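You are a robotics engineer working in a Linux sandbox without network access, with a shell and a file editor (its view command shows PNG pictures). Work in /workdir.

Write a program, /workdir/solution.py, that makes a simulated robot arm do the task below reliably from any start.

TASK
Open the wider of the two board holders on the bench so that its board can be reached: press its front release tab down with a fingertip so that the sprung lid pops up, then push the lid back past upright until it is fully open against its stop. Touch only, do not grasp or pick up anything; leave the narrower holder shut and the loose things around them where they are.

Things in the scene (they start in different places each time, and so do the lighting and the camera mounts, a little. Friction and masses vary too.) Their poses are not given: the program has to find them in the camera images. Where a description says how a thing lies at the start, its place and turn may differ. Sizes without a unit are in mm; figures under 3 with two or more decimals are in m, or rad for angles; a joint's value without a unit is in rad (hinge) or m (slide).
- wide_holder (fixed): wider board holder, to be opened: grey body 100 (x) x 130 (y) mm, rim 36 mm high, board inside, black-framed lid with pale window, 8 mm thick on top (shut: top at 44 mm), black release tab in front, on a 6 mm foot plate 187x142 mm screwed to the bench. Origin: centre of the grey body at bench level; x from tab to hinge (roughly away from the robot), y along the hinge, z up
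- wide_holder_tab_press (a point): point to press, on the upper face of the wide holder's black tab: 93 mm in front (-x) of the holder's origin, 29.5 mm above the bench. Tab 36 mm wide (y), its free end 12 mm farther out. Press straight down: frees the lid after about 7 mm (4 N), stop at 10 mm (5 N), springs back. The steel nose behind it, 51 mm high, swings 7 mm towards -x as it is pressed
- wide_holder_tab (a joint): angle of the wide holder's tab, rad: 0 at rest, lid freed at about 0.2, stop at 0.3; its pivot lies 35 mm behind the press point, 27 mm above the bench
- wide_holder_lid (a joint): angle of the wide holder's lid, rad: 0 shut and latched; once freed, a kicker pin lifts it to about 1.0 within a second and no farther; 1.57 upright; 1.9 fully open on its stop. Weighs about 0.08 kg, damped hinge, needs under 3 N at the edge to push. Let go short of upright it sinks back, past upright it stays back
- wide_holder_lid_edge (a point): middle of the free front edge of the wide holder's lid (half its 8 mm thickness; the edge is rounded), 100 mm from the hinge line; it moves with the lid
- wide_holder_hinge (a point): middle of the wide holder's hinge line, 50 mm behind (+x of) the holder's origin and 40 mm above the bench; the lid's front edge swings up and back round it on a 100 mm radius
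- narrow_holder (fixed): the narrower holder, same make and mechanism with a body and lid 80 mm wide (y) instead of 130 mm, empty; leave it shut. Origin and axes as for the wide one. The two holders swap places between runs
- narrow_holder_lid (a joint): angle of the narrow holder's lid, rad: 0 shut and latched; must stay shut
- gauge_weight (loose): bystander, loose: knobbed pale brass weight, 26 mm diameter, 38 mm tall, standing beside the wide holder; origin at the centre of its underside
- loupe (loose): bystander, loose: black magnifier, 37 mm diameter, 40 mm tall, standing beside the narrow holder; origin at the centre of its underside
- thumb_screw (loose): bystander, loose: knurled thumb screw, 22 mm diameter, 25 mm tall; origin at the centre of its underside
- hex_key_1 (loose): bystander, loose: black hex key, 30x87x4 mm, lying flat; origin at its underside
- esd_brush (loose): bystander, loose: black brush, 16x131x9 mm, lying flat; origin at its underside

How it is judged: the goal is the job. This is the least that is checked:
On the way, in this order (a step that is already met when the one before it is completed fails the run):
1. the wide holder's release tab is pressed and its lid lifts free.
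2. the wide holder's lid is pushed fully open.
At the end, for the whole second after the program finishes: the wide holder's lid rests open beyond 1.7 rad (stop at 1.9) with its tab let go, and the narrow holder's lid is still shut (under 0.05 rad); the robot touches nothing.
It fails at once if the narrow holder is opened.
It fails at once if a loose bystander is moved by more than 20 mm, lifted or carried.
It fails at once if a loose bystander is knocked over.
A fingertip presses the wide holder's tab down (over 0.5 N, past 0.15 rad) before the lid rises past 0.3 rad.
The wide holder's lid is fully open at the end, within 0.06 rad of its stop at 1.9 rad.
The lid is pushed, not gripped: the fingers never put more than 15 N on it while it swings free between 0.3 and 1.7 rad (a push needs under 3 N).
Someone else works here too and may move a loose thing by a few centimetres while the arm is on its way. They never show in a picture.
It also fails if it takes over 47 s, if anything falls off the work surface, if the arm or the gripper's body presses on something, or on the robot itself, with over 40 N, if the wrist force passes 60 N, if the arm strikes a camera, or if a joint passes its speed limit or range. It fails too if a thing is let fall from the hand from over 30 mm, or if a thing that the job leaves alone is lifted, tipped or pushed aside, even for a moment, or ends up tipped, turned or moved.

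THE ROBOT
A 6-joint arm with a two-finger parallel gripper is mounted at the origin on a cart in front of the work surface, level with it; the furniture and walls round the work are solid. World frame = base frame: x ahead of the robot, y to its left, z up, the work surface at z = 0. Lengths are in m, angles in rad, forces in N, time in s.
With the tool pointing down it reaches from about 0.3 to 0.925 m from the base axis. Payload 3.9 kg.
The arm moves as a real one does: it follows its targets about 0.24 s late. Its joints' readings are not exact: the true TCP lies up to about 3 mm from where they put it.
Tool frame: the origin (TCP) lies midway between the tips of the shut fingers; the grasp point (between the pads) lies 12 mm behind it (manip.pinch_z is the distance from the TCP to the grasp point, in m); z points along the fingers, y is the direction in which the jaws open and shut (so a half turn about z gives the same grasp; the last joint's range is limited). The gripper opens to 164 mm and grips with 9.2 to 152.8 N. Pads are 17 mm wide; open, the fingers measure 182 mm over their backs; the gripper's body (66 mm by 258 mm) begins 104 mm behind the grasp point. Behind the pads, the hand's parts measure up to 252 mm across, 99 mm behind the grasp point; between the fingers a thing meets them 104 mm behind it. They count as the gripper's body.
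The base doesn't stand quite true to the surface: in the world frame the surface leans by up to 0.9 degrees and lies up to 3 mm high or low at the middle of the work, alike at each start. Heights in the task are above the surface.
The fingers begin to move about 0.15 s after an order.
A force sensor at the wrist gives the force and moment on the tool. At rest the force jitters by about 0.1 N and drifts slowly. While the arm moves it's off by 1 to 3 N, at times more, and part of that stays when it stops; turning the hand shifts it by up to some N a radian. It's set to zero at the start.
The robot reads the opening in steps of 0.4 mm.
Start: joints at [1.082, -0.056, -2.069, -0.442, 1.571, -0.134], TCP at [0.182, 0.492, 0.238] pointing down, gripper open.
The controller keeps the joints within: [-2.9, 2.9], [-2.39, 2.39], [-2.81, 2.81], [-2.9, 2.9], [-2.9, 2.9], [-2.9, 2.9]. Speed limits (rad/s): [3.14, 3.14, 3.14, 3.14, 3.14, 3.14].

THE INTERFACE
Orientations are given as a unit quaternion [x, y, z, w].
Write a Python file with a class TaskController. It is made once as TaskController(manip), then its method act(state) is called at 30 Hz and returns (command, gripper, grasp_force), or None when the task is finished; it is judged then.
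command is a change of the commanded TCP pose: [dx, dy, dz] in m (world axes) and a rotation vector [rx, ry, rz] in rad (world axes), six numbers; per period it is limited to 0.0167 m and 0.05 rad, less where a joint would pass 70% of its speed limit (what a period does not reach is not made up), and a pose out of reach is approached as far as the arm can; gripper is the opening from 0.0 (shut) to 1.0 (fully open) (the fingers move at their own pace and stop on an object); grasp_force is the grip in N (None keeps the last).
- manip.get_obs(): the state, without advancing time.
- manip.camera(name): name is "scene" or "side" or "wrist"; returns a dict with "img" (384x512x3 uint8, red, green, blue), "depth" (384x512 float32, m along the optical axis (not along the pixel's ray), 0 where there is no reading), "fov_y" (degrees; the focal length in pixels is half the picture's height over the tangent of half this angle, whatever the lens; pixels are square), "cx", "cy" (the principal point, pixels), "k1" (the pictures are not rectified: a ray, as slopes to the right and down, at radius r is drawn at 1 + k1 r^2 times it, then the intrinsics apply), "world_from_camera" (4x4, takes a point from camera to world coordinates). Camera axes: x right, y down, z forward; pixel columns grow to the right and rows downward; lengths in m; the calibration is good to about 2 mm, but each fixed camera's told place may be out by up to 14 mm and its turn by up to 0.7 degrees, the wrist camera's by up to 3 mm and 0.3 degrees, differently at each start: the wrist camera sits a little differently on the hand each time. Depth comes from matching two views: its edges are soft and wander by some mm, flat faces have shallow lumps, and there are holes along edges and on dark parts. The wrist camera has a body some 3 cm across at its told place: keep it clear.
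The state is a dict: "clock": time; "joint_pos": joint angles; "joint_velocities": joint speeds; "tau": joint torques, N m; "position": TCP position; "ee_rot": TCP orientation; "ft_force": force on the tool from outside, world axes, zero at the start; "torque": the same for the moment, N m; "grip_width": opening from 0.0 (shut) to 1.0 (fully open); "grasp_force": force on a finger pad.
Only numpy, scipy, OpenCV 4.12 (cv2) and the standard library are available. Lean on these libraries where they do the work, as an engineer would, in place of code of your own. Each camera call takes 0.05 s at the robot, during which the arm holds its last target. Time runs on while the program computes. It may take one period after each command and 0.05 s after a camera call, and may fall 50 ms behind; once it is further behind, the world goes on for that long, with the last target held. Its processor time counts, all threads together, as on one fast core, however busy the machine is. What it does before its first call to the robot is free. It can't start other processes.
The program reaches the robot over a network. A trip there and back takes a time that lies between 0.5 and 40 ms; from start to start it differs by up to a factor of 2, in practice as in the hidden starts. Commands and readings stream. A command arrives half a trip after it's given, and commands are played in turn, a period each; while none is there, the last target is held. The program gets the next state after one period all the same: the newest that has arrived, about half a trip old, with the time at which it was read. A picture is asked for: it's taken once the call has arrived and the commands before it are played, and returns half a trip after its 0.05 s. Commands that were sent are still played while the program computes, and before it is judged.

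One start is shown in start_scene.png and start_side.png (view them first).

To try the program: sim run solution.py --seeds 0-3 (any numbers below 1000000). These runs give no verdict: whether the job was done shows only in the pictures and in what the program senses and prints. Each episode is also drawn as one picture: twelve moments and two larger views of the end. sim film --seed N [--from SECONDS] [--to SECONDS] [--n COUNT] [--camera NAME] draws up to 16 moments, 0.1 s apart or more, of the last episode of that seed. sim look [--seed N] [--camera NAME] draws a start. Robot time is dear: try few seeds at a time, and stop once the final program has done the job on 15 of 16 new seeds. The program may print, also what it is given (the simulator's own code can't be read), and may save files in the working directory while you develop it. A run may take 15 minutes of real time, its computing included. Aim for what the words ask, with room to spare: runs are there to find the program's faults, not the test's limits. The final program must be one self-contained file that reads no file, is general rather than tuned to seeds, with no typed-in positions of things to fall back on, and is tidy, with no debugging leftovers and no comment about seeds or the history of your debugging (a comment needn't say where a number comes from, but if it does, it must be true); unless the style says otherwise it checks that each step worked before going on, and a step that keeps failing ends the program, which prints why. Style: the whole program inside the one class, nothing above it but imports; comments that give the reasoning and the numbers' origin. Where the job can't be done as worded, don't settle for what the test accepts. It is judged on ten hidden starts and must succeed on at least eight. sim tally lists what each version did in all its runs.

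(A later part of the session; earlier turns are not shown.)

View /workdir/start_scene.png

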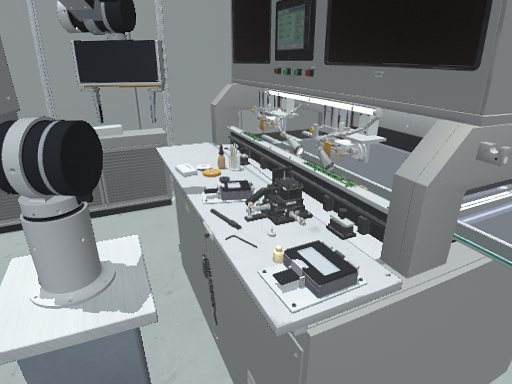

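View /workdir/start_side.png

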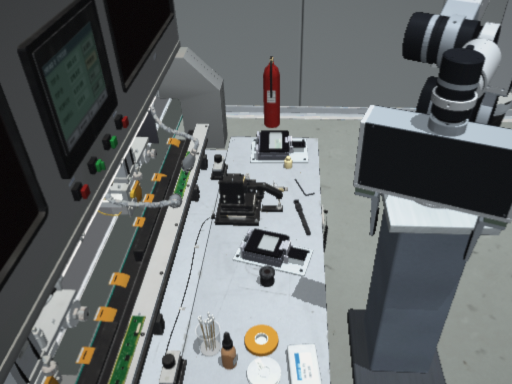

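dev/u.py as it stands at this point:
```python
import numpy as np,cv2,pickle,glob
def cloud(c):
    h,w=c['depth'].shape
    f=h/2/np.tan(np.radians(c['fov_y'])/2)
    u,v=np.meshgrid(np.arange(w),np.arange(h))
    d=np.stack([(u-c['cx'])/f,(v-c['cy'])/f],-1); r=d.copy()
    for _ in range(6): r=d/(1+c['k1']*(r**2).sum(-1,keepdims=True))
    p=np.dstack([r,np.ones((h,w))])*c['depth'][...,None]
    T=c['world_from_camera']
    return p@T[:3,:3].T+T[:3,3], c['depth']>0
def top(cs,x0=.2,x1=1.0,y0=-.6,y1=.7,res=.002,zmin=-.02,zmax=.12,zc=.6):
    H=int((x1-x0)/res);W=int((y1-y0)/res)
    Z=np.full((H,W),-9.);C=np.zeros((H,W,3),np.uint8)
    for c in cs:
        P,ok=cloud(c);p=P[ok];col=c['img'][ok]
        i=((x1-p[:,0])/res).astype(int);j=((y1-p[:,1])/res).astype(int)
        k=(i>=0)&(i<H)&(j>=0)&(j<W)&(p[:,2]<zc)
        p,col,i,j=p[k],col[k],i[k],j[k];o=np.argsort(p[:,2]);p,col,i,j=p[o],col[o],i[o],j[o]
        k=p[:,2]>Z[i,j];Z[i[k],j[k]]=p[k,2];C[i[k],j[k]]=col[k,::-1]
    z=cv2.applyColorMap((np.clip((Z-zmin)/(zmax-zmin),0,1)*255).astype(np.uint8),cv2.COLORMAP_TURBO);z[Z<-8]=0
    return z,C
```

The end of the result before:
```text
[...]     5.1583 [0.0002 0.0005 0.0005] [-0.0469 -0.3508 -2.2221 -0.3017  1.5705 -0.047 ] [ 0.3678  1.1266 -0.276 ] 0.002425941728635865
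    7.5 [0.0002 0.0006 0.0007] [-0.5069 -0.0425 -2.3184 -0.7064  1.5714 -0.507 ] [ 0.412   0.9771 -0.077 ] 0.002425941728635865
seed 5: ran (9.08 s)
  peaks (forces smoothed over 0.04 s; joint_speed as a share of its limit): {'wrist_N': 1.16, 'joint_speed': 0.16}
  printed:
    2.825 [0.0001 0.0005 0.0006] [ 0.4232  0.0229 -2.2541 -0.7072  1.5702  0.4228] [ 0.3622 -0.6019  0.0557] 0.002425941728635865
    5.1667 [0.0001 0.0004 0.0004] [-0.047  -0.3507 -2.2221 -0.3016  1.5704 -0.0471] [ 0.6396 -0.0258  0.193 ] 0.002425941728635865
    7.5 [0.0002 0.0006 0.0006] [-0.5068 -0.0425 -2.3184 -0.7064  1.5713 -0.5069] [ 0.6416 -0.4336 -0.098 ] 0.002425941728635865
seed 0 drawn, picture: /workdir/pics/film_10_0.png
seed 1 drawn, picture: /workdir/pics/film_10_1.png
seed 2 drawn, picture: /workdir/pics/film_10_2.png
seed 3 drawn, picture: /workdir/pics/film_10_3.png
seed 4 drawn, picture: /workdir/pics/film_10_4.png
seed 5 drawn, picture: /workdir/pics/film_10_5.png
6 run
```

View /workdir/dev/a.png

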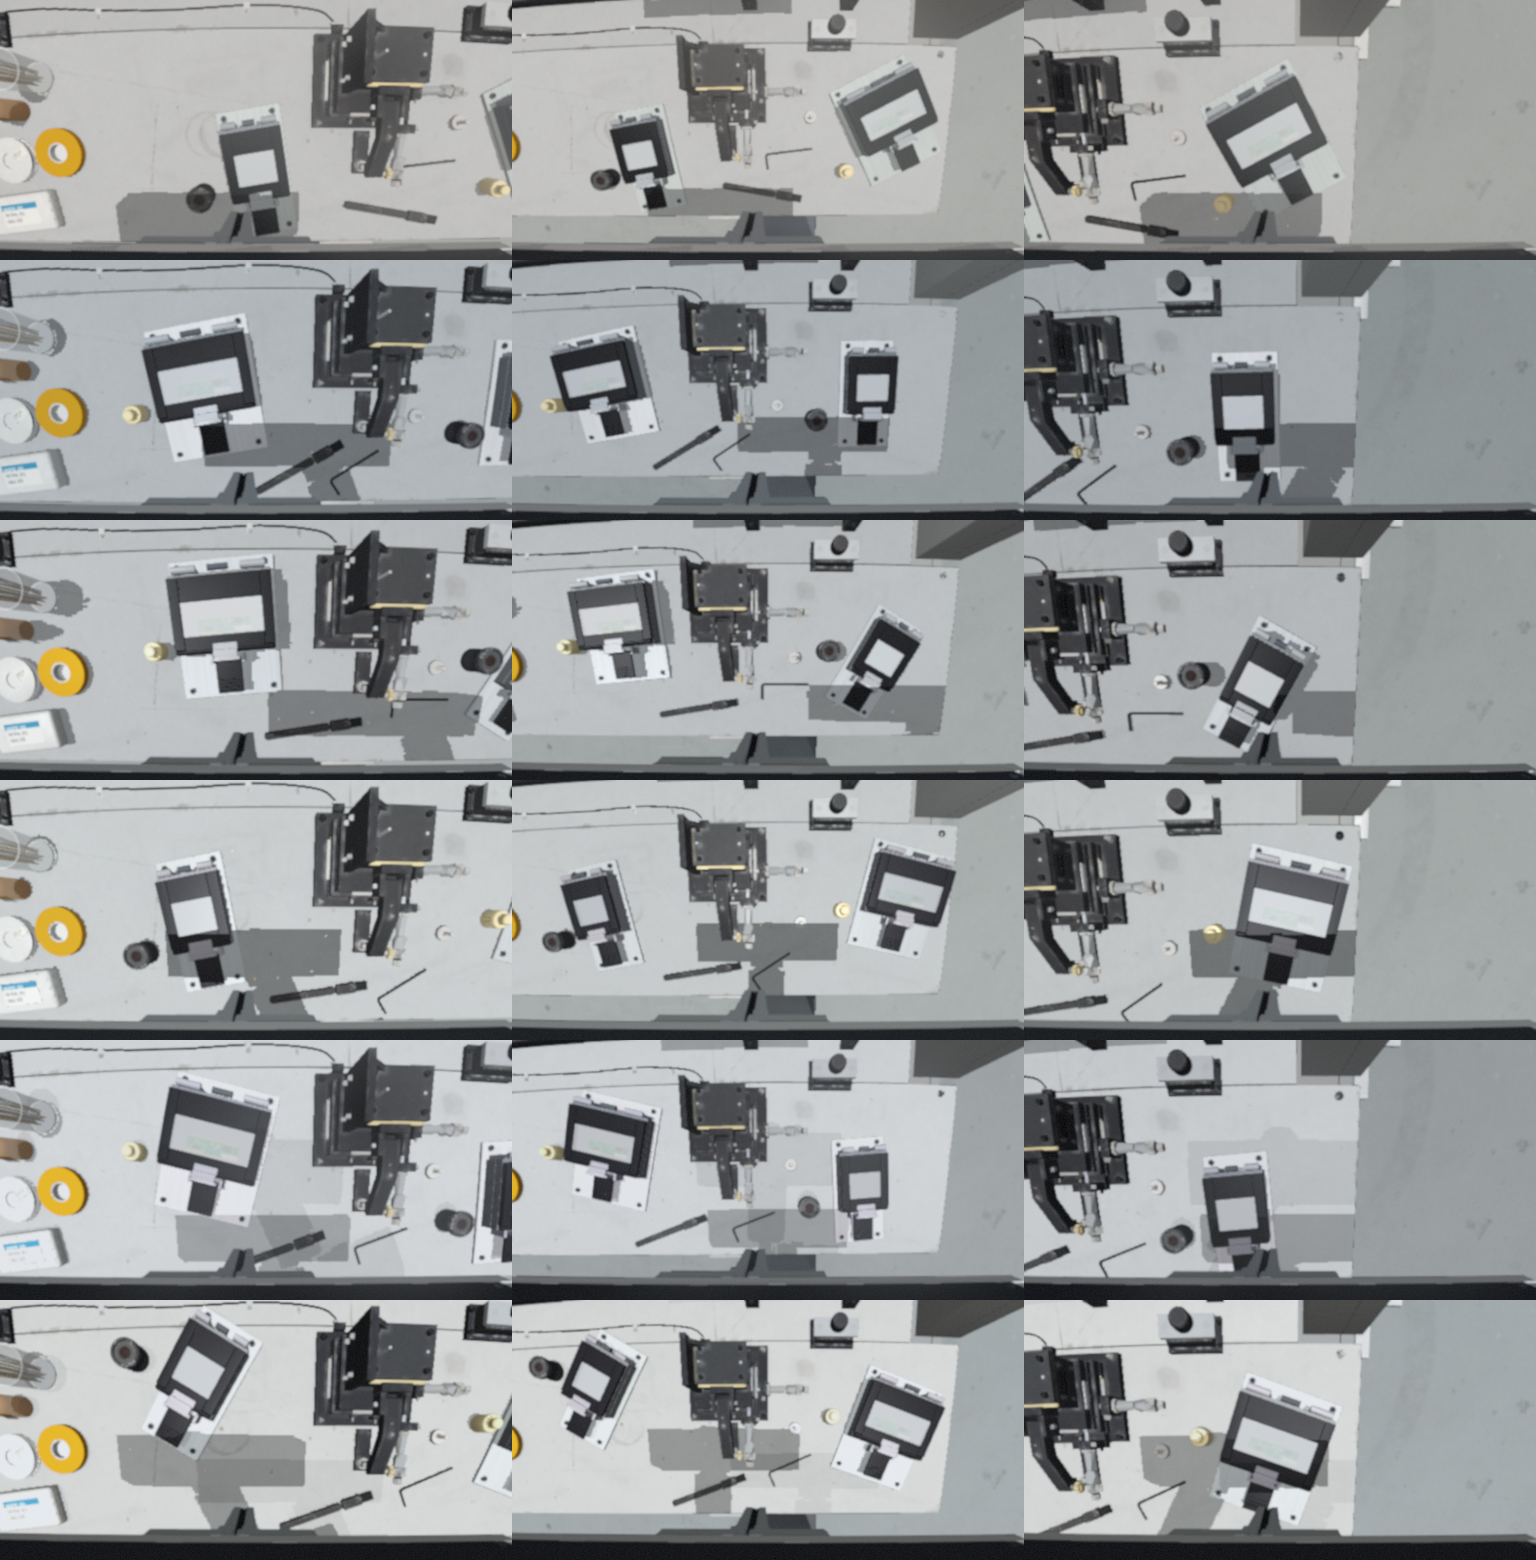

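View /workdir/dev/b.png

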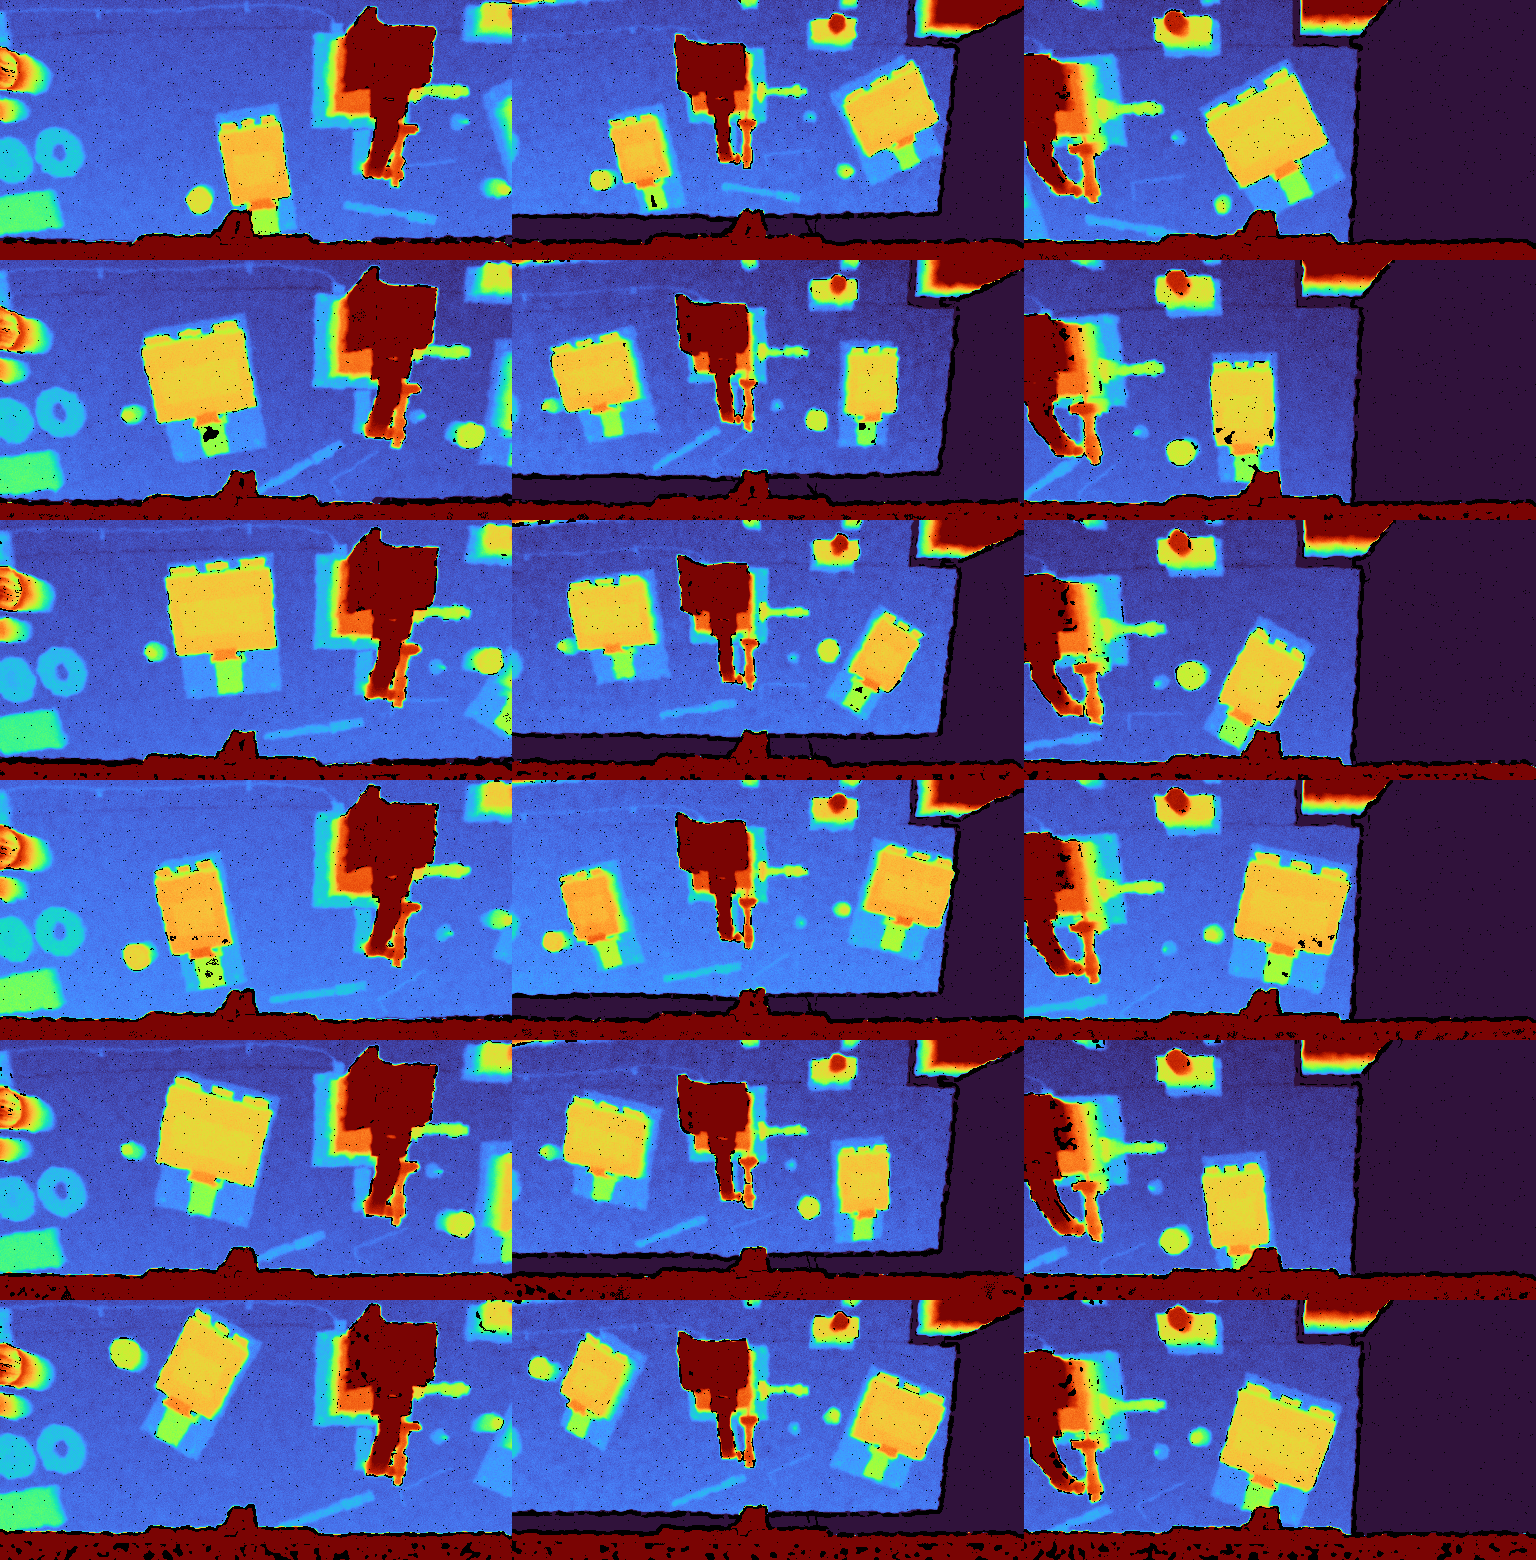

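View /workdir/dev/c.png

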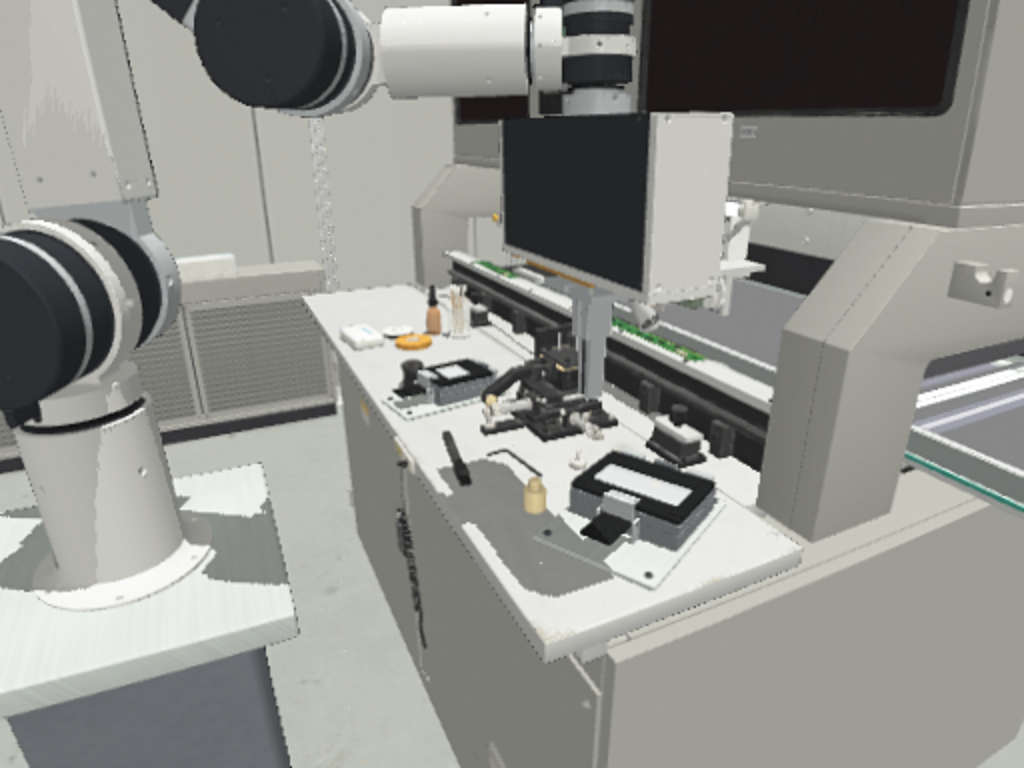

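```bash
cd /workdir; cat > solution.py <<'E'
import cv2
import numpy as np
from scipy.optimize import least_squares
from scipy.spatial.transform import Rotation
from scipy.special import expit


class TaskController:
    """Opens the wide board holder with the tips of the shut fingers.

    1. Look over the bench with the wrist camera and fit a height model to each holder.
    2. Look again from just above the wide one, for an accurate pose.
    3. Press the tab slowly until the camera sees the lid lift.
    4. Follow the arc of the lid's edge until the wrist feels the stop.
    5. Draw back and measure the lid's angle.

    The job is a generator that yields one command per period. Lengths are in m.
    """

    class StepFailed(Exception):
        """A step did not work and the job cannot go on."""

    # The holders, from the task's description, in the holder's frame.
    WIDE, NARROW = 0.130, 0.080
    BODY_LENGTH, LID_TOP = 0.100, 0.044
    PLATE_TOP, PLATE_LENGTH, PLATE_RIM = 0.006, 0.187, 0.006
    PRESS_X, TAB_END_X, TAB_TOP, TAB_WIDTH, TAB_TRAVEL = -0.093, -0.105, 0.0295, 0.036, 0.010
    NOSE_TOP = 0.051
    HINGE_X, HINGE_Z, LID_RADIUS, LID_THICKNESS = 0.050, 0.040, 0.100, 0.008
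    LID_STOP = 1.9
    # Not in the description; read off the wrist camera's depth pictures.
    PLATE_FRONT_X, NOSE_FRONT_X, NOSE_BACK_X = -0.112, -0.064, -0.046

    PERIOD = 1 / 30
    SETTLE = 0.5  # s, twice the arm's 0.24 s lag
    ATTEMPTS = 2  # a press or a push takes some 8 s, so the 47 s leave room for no more
    GRIP_FORCE = 20.0  # N, ample to keep the fingers together under a 5 N press

    # Fingers down, the 258 mm body along the bench and the camera on the far side. The hand
    # keeps this heading whatever the holder's, so the body's ends never swing towards the
    # fixture on the bench or the machine behind it.
    DOWN = Rotation.from_quat([1, 0, 0, 0])
    # TCP places to search from. The first shows the working part of the bench; the others
    # are used only if it does not show the wide holder.
    VIEWPOINTS = ((0.40, 0.05, 0.27), (0.40, -0.15, 0.27), (0.40, 0.30, 0.27))

    def __init__(self, manip):
        self.manip = manip
        self.state = None
        self.target = None  # the commanded TCP position: the sum of the commands sent
        self.target_rot = None
        self.rays = None
        self.job = self._job()

    def act(self, state):
        self.state = state
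        try:
            command = next(self.job, None)
        except self.StepFailed as reason:
            print(f"Stopped: {reason}")
            return None
        return None if command is None else (command, 0.0, self.GRIP_FORCE)

    # ------------------------------------------------------------------ the job

    def _job(self):
        self.target = np.array(self.state["position"], float)
        self.target_rot = Rotation.from_quat(self.state["ee_rot"])
        holder = yield from self._find_wide_holder()
        angle = yield from self._release_lid(holder)
        angle = yield from self._open_lid(holder, angle)
        print(f"Done: the lid rests at {angle:.2f} rad.")

    def _find_wide_holder(self):
        """Returns the wide holder's frame (4x4), with the hand left in front of its tab."""
        for viewpoint in self.VIEWPOINTS:
            yield from self._move(viewpoint, self.DOWN, speed=0.3)
            yield from self._wait(self.SETTLE)
            holder = self._locate_wide_holder(self._look())
            if holder is None:
                continue
            # From here the camera, 82 mm ahead of the TCP, is over the lid, and the fingers
            # do not hide the tab.
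            above = self._to_world(holder, (self.PRESS_X - 0.015, 0, 0.14))
            yield from self._move(above, speed=0.25)
            yield from self._wait(self.SETTLE)
            close = self._locate_wide_holder(self._look())
            # The two looks should agree to a few mm; the holders are far more apart.
            if close is not None and np.linalg.norm(close[:3, 3] - holder[:3, 3]) < 0.02:
                return close
            yield from self._move((*self.target[:2], viewpoint[2]), speed=0.25)
        raise self.StepFailed("the wide holder was not found.")

    def _release_lid(self, holder):
        """Presses the tab until the lid pops up. Returns the angle at which the lid rests."""
        def over_tab(height):
            return self._to_world(holder, (self.PRESS_X, 0, height))

        for _ in range(self.ATTEMPTS):
            # Come down straight, clear of whatever stands beside the holder. The 7 mm left
            # cover the errors of the camera and of the joints, 3 mm each.
            yield from self._move(over_tab(0.09), speed=0.15)
            yield from self._move(over_tab(self.TAB_TOP + 0.007), speed=0.08)
            yield from self._wait(self.SETTLE)
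            # The catch lets go 3 mm before the tab's stop, so the sight of the lid rising
            # should end the press. Failing that, 8 N does: the tab takes 5 N at its stop.
            yield from self._creep(
                over_tab(self.TAB_TOP - self.TAB_TRAVEL - 0.006), speed=0.008, max_force=8.0,
                done=lambda: self._lid_angle(holder) > 0.1)
            # Keep the catch back while the lid gets clear of it.
            yield from self._wait(0.4)
            yield from self._move(over_tab(0.09), speed=0.1)
            yield from self._wait(self.SETTLE)
            angle = self._lid_angle(holder)
            print("DBG released", angle, self.state["clock"])
            # It should be near 1.0 rad; from 0.6 on a fingertip fits under its edge.
            if angle > 0.6:
                return angle
        raise self.StepFailed(f"the lid did not pop up (it is at {angle:.2f} rad).")

    def _open_lid(self, holder, angle):
        """Pushes the lid from the given angle onto its stop. Returns where it then rests."""
        for _ in range(self.ATTEMPTS):
            yield from self._push_lid(holder, angle)
            # Leave the way the fingers came, to where the camera looks down on the open lid.
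            yield from self._move(self.target - 0.03 * holder[:3, 0], speed=0.08)
            yield from self._move(self._to_world(holder, (-0.05, 0, 0.16)), self.DOWN, speed=0.15)
            yield from self._wait(2 * self.SETTLE)
            angle = self._lid_angle(holder)
            print("DBG final", angle, self.state["clock"])
            if angle > self.LID_STOP - 0.06:
                return angle
            if angle < 0.6:
                break
        raise self.StepFailed(f"the lid did not stay on its stop (it is at {angle:.2f} rad).")

    def _push_lid(self, holder, start):
        """Carries the fingertips round with the lid's edge, so that they hardly rub on it."""
        # Hand over to the force guard 0.15 rad (15 mm) short of the stop, well past upright.
        near_stop = self.LID_STOP - 0.15
        start = min(start, near_stop)
        position, rotation = self._push_pose(holder, start)
        yield from self._move(position - 0.025 * holder[:3, 0], rotation, speed=0.12)
        yield from self._wait(self.SETTLE)
        rest = np.array(self.state["ft_force"])
        approach = np.linspace(0.025, 0, round(0.6 / self.PERIOD))
        arc = start + (near_stop - start) * self._ease(2.5)
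        path = [(position - back * holder[:3, 0], rotation) for back in approach]
        path += [self._push_pose(holder, angle) for angle in arc]
        for pose in path:
            # A push needs under 3 N and the moving sensor may add 3 N; 15 N is forbidden.
            print("DBG arc", self.state["clock"], self._to_holder(holder, self.state["position"]).round(4), (self.state["ft_force"] - rest).round(2), self.state["joint_pos"].round(2))
            if np.linalg.norm(self.state["ft_force"] - rest) > 9.0:
                return
            yield self._command(*pose)
        yield from self._wait(self.SETTLE)
        # Aim 0.1 rad (10 mm) beyond the stop, to reach it whatever the pose's error.
        beyond, _ = self._push_pose(holder, self.LID_STOP + 0.1)
        yield from self._creep(beyond, speed=0.008, max_force=2.5)

    def _push_pose(self, holder, angle):
        """The TCP pose at which the fingers touch the lid when it is at the given angle."""
        # The tips reach 16 mm below the edge, enough not to slip over it, and stand off by
        # half the lid's thickness and half a pad's 17 mm width.
        x = self.HINGE_X - self.LID_RADIUS * np.cos(angle) - (self.LID_THICKNESS + 0.017) / 2
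        z = self.HINGE_Z + self.LID_RADIUS * np.sin(angle) - 0.016
        # Past upright the lid leans away and the tips meet it below its edge.
        x -= 0.016 * max(0.0, np.tan(angle - np.pi / 2))
        # The machine stands close behind the open lid. Leaning the hand back by 0.44 rad keeps
        # its body and camera no farther out than the tips. The lean comes on gradually, as
        # nearer the base it would fold the elbow to its limit.
        lean = np.interp(angle, (1.0, 1.75), (0.0, 0.44))
        return self._to_world(holder, (x, 0, z)), Rotation.from_rotvec((0, -lean, 0)) * self.DOWN

    # ------------------------------------------------------------------ motion

    def _command(self, position, rotation):
        """The command that takes the target to the given pose."""
        position = np.array(position, float)
        turn = (rotation * self.target_rot.inv()).as_rotvec()
        command = np.concatenate([position - self.target, turn])
        self.target, self.target_rot = position, rotation
        return command

    def _ease(self, duration):
        """Shares of the way, one per period, that start and end at rest."""
        t = np.linspace(0, 1, int(np.ceil(duration / self.PERIOD)) + 1)[1:]
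        return t * t * (3 - 2 * t)

    def _move(self, position, rotation=None, *, speed):
        """Goes in a straight line at the given mean speed, turning at 0.7 rad/s at most.

        Even at their peak, 1.5 times the mean, the speeds used stay under the limits per
        period, so no command is cut short and self.target stays true.
        """
        start, start_rot = self.target, self.target_rot
        shift = np.asarray(position) - start
        turn = np.zeros(3) if rotation is None else (rotation * start_rot.inv()).as_rotvec()
        duration = max(np.linalg.norm(shift) / speed, np.linalg.norm(turn) / 0.7, 0.3)
        for share in self._ease(duration):
            yield self._command(start + share * shift,
                                Rotation.from_rotvec(share * turn) * start_rot)

    def _wait(self, duration):
        for _ in range(round(duration / self.PERIOD)):
            yield np.zeros(6)

    def _creep(self, goal, *, speed, max_force, done=None):
        """Goes slowly, from rest, towards the goal until it is resisted or done() is true."""
        # The sensor drifts with every move, so forces count from its reading here.
        rest = np.array(self.state["ft_force"])
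        start = self.target
        lag = start - self.state["position"]
        length = np.linalg.norm(goal - start)
        direction = (goal - start) / length
        for step, way in enumerate(np.arange(0, length, speed * self.PERIOD)):
            print("DBG creep", self.state["clock"], round(way, 4), round((self.state["position"] - start) @ direction, 4), (self.state["ft_force"] - rest).round(2))
            resisted = (rest - self.state["ft_force"]) @ direction > max_force
            # A look holds the arm for about three periods, so only every fourth has one.
            if resisted or (done is not None and step % 4 == 3 and done()):
                # The target runs ahead of the arm: take it back, or the arm would press on.
                yield self._command(self.state["position"] + lag, self.target_rot)
                return
            yield self._command(start + way * direction, self.target_rot)

    # ------------------------------------------------------------------ perception

    @staticmethod
    def _to_world(frame, points):
        return np.asarray(points) @ frame[:3, :3].T + frame[:3, 3]

    @staticmethod
    def _to_holder(frame, points):
        return (points - frame[:3, 3]) @ frame[:3, :3]

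    def _look(self):
        """The wrist camera's depth picture as world points (N x 3)."""
        shot = self.manip.camera("wrist")
        depth = shot["depth"].ravel()
        if self.rays is None:
            rows, cols = shot["depth"].shape
            focal = rows / 2 / np.tan(np.radians(shot["fov_y"]) / 2)
            matrix = np.array([[focal, 0, shot["cx"]], [0, focal, shot["cy"]], [0, 0, 1]])
            pixels = np.dstack(np.meshgrid(np.arange(cols), np.arange(rows))).astype(float)
            slopes = cv2.undistortPoints(pixels.reshape(-1, 1, 2), matrix,
                                         np.array([shot["k1"], 0, 0, 0]))
            self.rays = np.column_stack([slopes[:, 0], np.ones(rows * cols)])
        seen = depth > 0
        return self._to_world(shot["world_from_camera"], self.rays[seen] * depth[seen, None])

    def _lid_angle(self, holder):
        """The lid's angle from a new picture of its front edge; 0 if no edge is raised."""
        x, y, z = self._to_holder(holder, self._look()).T
        ahead, up = self.HINGE_X - x, z - self.HINGE_Z
        # The outer 10 mm of the lid, less its ends, where it is higher than the steel nose.
        edge = ((np.abs(np.hypot(ahead, up) - self.LID_RADIUS + 0.002) < 0.008)
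                & (np.abs(y) < 0.4 * self.WIDE) & (z > self.NOSE_TOP + 0.005))
        # A raised edge fills some hundred pixels; stray readings are far fewer.
        if edge.sum() < 100:
            return 0.0
        print("DBG lid", edge.sum(), np.percentile(np.arctan2(up[edge], ahead[edge]), [10, 50, 90]).round(3))
        return float(np.median(np.arctan2(up[edge], ahead[edge])))

    def _locate_wide_holder(self, points):
        """The frame (4x4) of the wide holder among the points, or None."""
        bench = self._fit_bench(points)
        if bench is None:
            return None
        points = self._to_holder(bench, points)
        # Leave out the floor and what is taller than a holder, the fingers included.
        points = points[(points[:, 2] > -0.01) & (points[:, 2] < self.NOSE_TOP + 0.02)]
        fits = [self._fit_holder(points, *patch) for patch in self._lid_patches(points)]
        print("DBG fits", [(round(f[0], 3), f[1], f[2].round(4)) for f in fits])
        fits = [fit for fit in fits if fit[1] == self.WIDE and fit[0] > 0.75]
        if not fits:
            return None
        x, y, yaw = max(fits, key=lambda fit: fit[0])[2]
        frame = np.eye(4)
        frame[:3, :3] = Rotation.from_rotvec((0, 0, yaw)).as_matrix()
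        frame[:2, 3] = x, y
        return bench @ frame

    @staticmethod
    def _fit_bench(points):
        """A frame (4x4) whose plane z = 0 is the bench top as the camera sees it, or None."""
        # The lean and offset of the bench and the camera's errors stay within 15 mm.
        near = points[np.abs(points[:, 2]) < 0.015][::10]
        if len(near) < 500:
            return None
        terms = np.column_stack([near[:, :2], np.ones(len(near))])
        # The 1 mm scale leaves the foot plates and flat tools out as outliers.
        slope_x, slope_y, height = least_squares(
            lambda plane: terms @ plane - near[:, 2], (0, 0, np.median(near[:, 2])),
            jac=lambda plane: terms.copy(), loss="cauchy", f_scale=0.001).x
        frame = np.eye(4)
        frame[:3, :3] = Rotation.from_rotvec((slope_y, -slope_x, 0)).as_matrix()
        frame[2, 3] = height
        return frame

    def _lid_patches(self, points):
        """Centre and edge direction of each flat patch that may be a shut lid."""
        cell = 0.003  # coarser than the pixels, which cover up to 2 mm of the bench
        top = points[np.abs(points[:, 2] - self.LID_TOP) < 0.008, :2]
        if len(top) == 0:
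            return []
        corner = top.min(axis=0) - 5 * cell
        cells = np.round((top - corner) / cell).astype(int)
        mask = np.zeros(cells.max(axis=0)[::-1] + 6, np.uint8)
        mask[cells[:, 1], cells[:, 0]] = 1
        # Fill the holes that the black frame leaves in the depth, then drop all that is under
        # 45 mm across: the loupe and the weight are about as high as a lid.
        mask = cv2.morphologyEx(mask, cv2.MORPH_CLOSE, np.ones((3, 3), np.uint8))
        outlines, _ = cv2.findContours(mask, cv2.RETR_EXTERNAL, cv2.CHAIN_APPROX_SIMPLE)
        cv2.drawContours(mask, outlines, -1, 1, cv2.FILLED)
        mask = cv2.morphologyEx(mask, cv2.MORPH_OPEN,
                                cv2.getStructuringElement(cv2.MORPH_ELLIPSE, (15, 15)))
        outlines, _ = cv2.findContours(mask, cv2.RETR_EXTERNAL, cv2.CHAIN_APPROX_SIMPLE)
        boxes = [cv2.minAreaRect(outline) for outline in outlines]
        return [(corner + cell * np.array(centre), np.radians(turn)) for centre, _, turn in boxes]

    def _fit_holder(self, points, centre, turn):
        """Fits a holder to one patch. Returns (share of points explained, width, x y yaw)."""
        # 110 mm take in the tab's free end and a strip of bench all round the lid.
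        near = points[np.linalg.norm(points[:, :2] - centre, axis=1) < 0.11]
        near = near[::max(1, len(near) // 4000)]

        def misfit(pose, width):
            return self._holder_height(near[:, :2], pose, width) - near[:, 2]

        def explained(pose, width):
            """The share of the points on the lid or the tab that lie within 6 mm of the model."""
            error = misfit(pose, width)
            raised = np.maximum(near[:, 2], near[:, 2] + error) > 0.02
            return np.mean(np.abs(error[raised]) < 0.006)

        # The patch gives the heading only up to quarter turns; the tab tells which is right.
        guesses = [(np.array([*centre, turn + quarter * np.pi / 2]), width)
                   for quarter in range(-2, 2) for width in (self.WIDE, self.NARROW)]
        pose, width = max(guesses, key=lambda guess: explained(*guess))
        pose = least_squares(misfit, pose, args=(width,), loss="cauchy", f_scale=0.005,
                             x_scale=(0.01, 0.01, 0.1), max_nfev=25).x
        return explained(pose, width), width, pose

    def _holder_height(self, xy, pose, width):
        """The height of a shut holder at the given places, with edges as soft as the camera's."""
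        cos, sin = np.cos(pose[2]), np.sin(pose[2])
        x, y = ((xy - pose[:2]) @ np.array([[cos, -sin], [sin, cos]])).T
        half = self.BODY_LENGTH / 2
        blocks = (  # front x, back x, width, top; each covers those before it
            (self.PLATE_FRONT_X, self.PLATE_FRONT_X + self.PLATE_LENGTH,
             width + 2 * self.PLATE_RIM, self.PLATE_TOP),
            (self.TAB_END_X, -half, self.TAB_WIDTH, self.TAB_TOP),
            (-half, half, width, self.LID_TOP),
            (self.NOSE_FRONT_X, self.NOSE_BACK_X, self.TAB_WIDTH, self.NOSE_TOP))
        height = np.zeros(len(xy))
        for front, back, across, top in blocks:
            depth_inside = np.minimum(np.minimum(x - front, back - x), across / 2 - np.abs(y))
            height += (top - height) * expit(depth_inside / 0.001)
        return height
E
cd dev; cat > off.py <<'E'
import sys,time; sys.path.insert(0,'..')
from u import *
from solution import TaskController as T
class M:
    def camera(s,n): return s.c
m=M();t=T(m);allp=[];obs=[]
for f in sorted(glob.glob('e_*')):
    d=pickle.load(open(f,'rb'))
    for k in 'mlr':
        m.c=d[k];t0=time.process_time();P=t._look();H=t._locate_wide_holder(P);print(k,round(time.process_time()-t0,3),None if H is None else H[:3,3].round(4))
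        if H is not None and k!='m': allp.append(t._to_holder(H,P))
        if k=='l': q=P[(abs(P[:,1]-.1)<.08)&(P[:,0]>.44)&(P[:,0]<.66)&(P[:,2]<.15)]; obs.append([np.percentile(q[(q[:,0]>a)&(q[:,0]<a+.02),2],99.5).round(3) for a in np.arange(.44,.64,.02)])
print(np.array(obs))
p=np.vstack(allp);p=p[(abs(p[:,0]+.02)<.12)&(abs(p[:,1])<.1)&(p[:,2]<.07)]
for a in np.arange(-.125,.09,.003):
    s=(p[:,0]>a)&(p[:,0]<a+.003)
    print(round(a*1000+1.5,1),*[ (np.median(p[s&(abs(abs(p[:,1])-y)<.006),2])*1000).round(1) for y in (0,.012,.04,.055)])
for a in np.arange(0,.08,.003):
    s=(abs(p[:,1])>a)&(abs(p[:,1])<a+.003)
    print('y',round(a*1000+1.5,1),*[ (np.median(p[s&(abs(p[:,0]-x)<.004),2])*1000).round(1) for x in (-.09,-.057,0,.055)])
E
python3 off.py
```

```text
DBG fits [(np.float64(0.708), 0.08, array([0.4629, 0.2609, 0.1512])), (np.float64(0.831), 0.13, array([ 0.5271, -0.1616,  0.4939]))]
m 0.401 [ 0.5271 -0.1616 -0.0014]
DBG fits [(np.float64(0.805), 0.08, array([0.4633, 0.2612, 0.1651]))]
l 0.193 None
DBG fits [(np.float64(0.895), 0.13, array([ 0.5249, -0.1618,  0.4724]))]
r 0.16 [ 0.5248 -0.1618 -0.0026]
DBG fits [(np.float64(0.767), 0.13, array([0.5228, 0.3327, 0.1456])), (np.float64(0.779), 0.08, array([ 0.5074, -0.1318,  0.0151]))]
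m 0.366 [ 0.5228  0.3327 -0.0016]
DBG fits [(np.float64(0.865), 0.13, array([0.5248, 0.3336, 0.1627]))]
l 0.194 [ 0.5248  0.3336 -0.0022]
DBG fits [(np.float64(0.805), 0.08, array([ 0.505 , -0.1306,  0.007 ]))]
r 0.161 None
DBG fits [(np.float64(0.777), 0.13, array([0.5547, 0.3019, 0.0907])), (np.float64(0.727), 0.08, array([ 0.4889, -0.1545, -0.4742]))]
m 0.307 [ 0.5547  0.3019 -0.0022]
DBG fits [(np.float64(0.867), 0.13, array([0.5551, 0.3028, 0.0711]))]
l 0.179 [ 0.5551  0.3028 -0.002 ]
DBG fits [(np.float64(0.784), 0.08, array([ 0.4877, -0.1545, -0.5055]))]
r 0.171 None
DBG fits [(np.float64(0.671), 0.08, array([0.5055, 0.3389, 0.16  ])), (np.float64(0.808), 0.13, array([ 0.5313, -0.1935, -0.2301]))]
m 0.303 [ 5.313e-01 -1.935e-01  5.000e-04]
DBG fits [(np.float64(0.769), 0.08, array([0.5059, 0.3413, 0.1755]))]
l 0.221 None
DBG fits [(np.float64(0.879), 0.13, array([ 0.5301, -0.1943, -0.2148]))]
r 0.189 [ 0.53   -0.1943 -0.0008]
DBG fits [(np.float64(0.779), 0.13, array([ 0.5483,  0.3129, -0.2468])), (np.float64(0.746), 0.08, array([ 0.4787, -0.1199,  0.1016]))]
m 0.382 [ 0.5482  0.3129 -0.0022]
DBG fits [(np.float64(0.882), 0.13, array([ 0.5502,  0.315 , -0.2531]))]
l 0.174 [ 0.5502  0.315  -0.0028]
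DBG fits [(np.float64(0.782), 0.08, array([ 0.476 , -0.12  ,  0.0903]))]
r 0.142 None
DBG fits [(np.float64(0.696), 0.08, array([ 0.5836,  0.3258, -0.547 ])), (np.float64(0.806), 0.13, array([ 0.5141, -0.1749, -0.3172]))]
m 0.255 [ 0.5141 -0.1749 -0.0006]
DBG fits [(np.float64(0.757), 0.08, array([ 0.5841,  0.3277, -0.5554]))]
l 0.16 None
DBG fits [(np.float64(0.882), 0.13, array([ 0.5127, -0.1765, -0.3398]))]
r 0.174 [ 0.5126 -0.1765 -0.0024]
[[0.066 0.077 0.09  0.091 0.093 0.128 0.128 0.128 0.128 0.113]
 [0.065 0.076 0.089 0.09  0.091 0.127 0.127 0.127 0.126 0.111]
 [0.067 0.079 0.091 0.091 0.093 0.128 0.128 0.128 0.128 0.105]
 [0.067 0.078 0.091 0.093 0.094 0.129 0.13  0.129 0.129 0.116]
 [0.064 0.074 0.087 0.09  0.091 0.125 0.126 0.126 0.126 0.111]
 [0.065 0.076 0.088 0.091 0.093 0.126 0.128 0.127 0.127 0.122]]
-123.5 0.2 0.0 -0.3 -0.1
-120.5 0.0 0.1 -0.3 -0.1
-117.5 0.3 0.5 0.2 0.2
-114.5 2.0 3.3 1.4 2.0
-111.5 8.6 9.3 4.5 4.6
-108.5 16.8 16.8 5.7 5.9
-105.5 24.3 24.2 5.9 6.3
-102.5 28.9 28.1 5.8 7.3
-99.5 29.8 29.1 5.9 7.1
-96.5 29.5 29.1 5.8 6.1
-93.5 29.5 29.1 5.7 5.9
-90.5 29.5 29.2 5.7 5.8
-87.5 29.6 29.1 5.9 5.8
-84.5 29.4 29.0 5.7 5.8
-81.5 29.0 28.9 5.8 5.8
-78.5 29.4 28.9 5.9 5.9
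-75.5 29.3 28.9 5.7 5.8
-72.5 29.4 29.0 5.9 5.9
-69.5 29.4 29.1 5.8 5.7
-66.5 29.9 29.8 5.9 5.9
-63.5 33.8 34.4 5.7 5.8
-60.5 45.5 44.4 5.9 6.1
-57.5 49.9 48.7 6.4 6.3
-54.5 50.1 49.4 9.8 8.6
-51.5 50.1 49.7 28.7 28.2
-48.5 49.4 48.0 41.6 41.1
-45.5 45.9 45.3 43.9 44.0
-42.5 44.9 44.7 44.1 43.9
-39.5 44.4 44.5 44.2 44.1
-36.5 44.1 44.1 44.2 44.2
-33.5 44.2 44.1 44.1 44.0
-30.5 44.1 44.0 44.0 44.2
-27.5 43.0 43.0 42.9 43.8
-24.5 42.2 42.2 42.2 43.8
-21.5 42.4 42.1 42.0 43.7
-18.5 42.1 42.1 42.1 43.8
-15.5 42.0 42.2 42.1 43.8
-12.5 42.0 42.2 42.0 43.7
-9.5 41.8 42.1 42.0 43.7
-6.5 42.1 42.1 42.1 43.6
-3.5 42.1 42.0 42.1 43.5
-0.5 41.9 41.9 42.2 43.5
2.5 42.0 42.0 42.1 43.6
5.5 42.0 42.1 42.0 43.8
8.5 41.9 41.9 42.1 43.9
11.5 42.1 42.2 42.1 43.8
14.5 43.3 43.2 43.1 43.8
17.5 44.1 44.0 43.8 43.8
20.5 43.9 44.0 43.9 43.8
23.5 43.9 43.9 43.9 43.6
26.5 43.8 44.0 43.8 43.7
29.5 44.0 43.9 43.8 43.7
32.5 44.0 43.9 43.8 43.7
35.5 43.7 43.9 44.0 43.8
38.5 43.8 43.9 43.9 43.8
41.5 43.2 43.3 43.5 43.3
44.5 39.9 40.1 40.8 40.0
47.5 34.6 34.3 37.7 37.1
50.5 37.7 32.4 42.0 41.3
53.5 42.6 39.1 43.2 42.6
56.5 38.5 30.9 39.8 37.0
59.5 26.7 13.9 30.4 28.7
62.5 14.9 9.0 18.3 17.9
65.5 8.4 6.9 10.0 10.7
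68.5 6.2 6.2 6.5 7.6
71.5 5.5 5.3 5.5 5.7
74.5 2.9 2.7 3.0 3.4
77.5 0.2 0.6 0.5 0.5
80.5 -0.1 0.0 -0.1 -0.1
83.5 -0.2 -0.0 -0.3 -0.2
86.5 -0.1 -0.1 -0.2 -0.1
89.5 -0.2 -0.3 -0.2 -0.2
y 1.5 29.6 49.7 41.9 41.8
y 4.5 29.4 49.9 42.0 41.7
y 7.5 29.3 49.9 41.9 40.9
y 10.5 29.4 49.6 41.8 36.6
y 13.5 29.3 47.5 41.9 27.5
y 16.5 25.7 41.1 42.1 15.7
y 19.5 11.9 29.8 42.2 10.3
y 22.5 6.5 25.3 42.1 8.8
y 25.5 6.0 12.4 42.1 13.3
y 28.5 5.8 7.9 42.0 32.2
y 31.5 5.7 7.2 42.1 41.7
y 34.5 5.9 6.9 42.1 42.7
y 37.5 5.8 6.5 42.2 42.6
y 40.5 5.7 6.4 42.1 42.7
y 43.5 5.7 6.6 42.1 42.6
y 46.5 5.8 6.5 42.0 42.9
y 49.5 5.9 6.8 42.5 42.7
y 52.5 5.7 6.6 43.4 43.0
y 55.5 5.9 6.7 43.7 41.4
y 58.5 5.8 6.4 43.7 32.8
y 61.5 5.9 6.7 43.0 22.8
y 64.5 6.0 6.4 34.9 10.9
y 67.5 5.5 5.8 13.4 8.4
y 70.5 4.3 3.4 4.9 3.9
y 73.5 1.3 0.9 1.4 0.9
y 76.5 -0.1 -0.2 0.2 0.3
y 79.5 -0.1 -0.3 -0.0 -0.1
```

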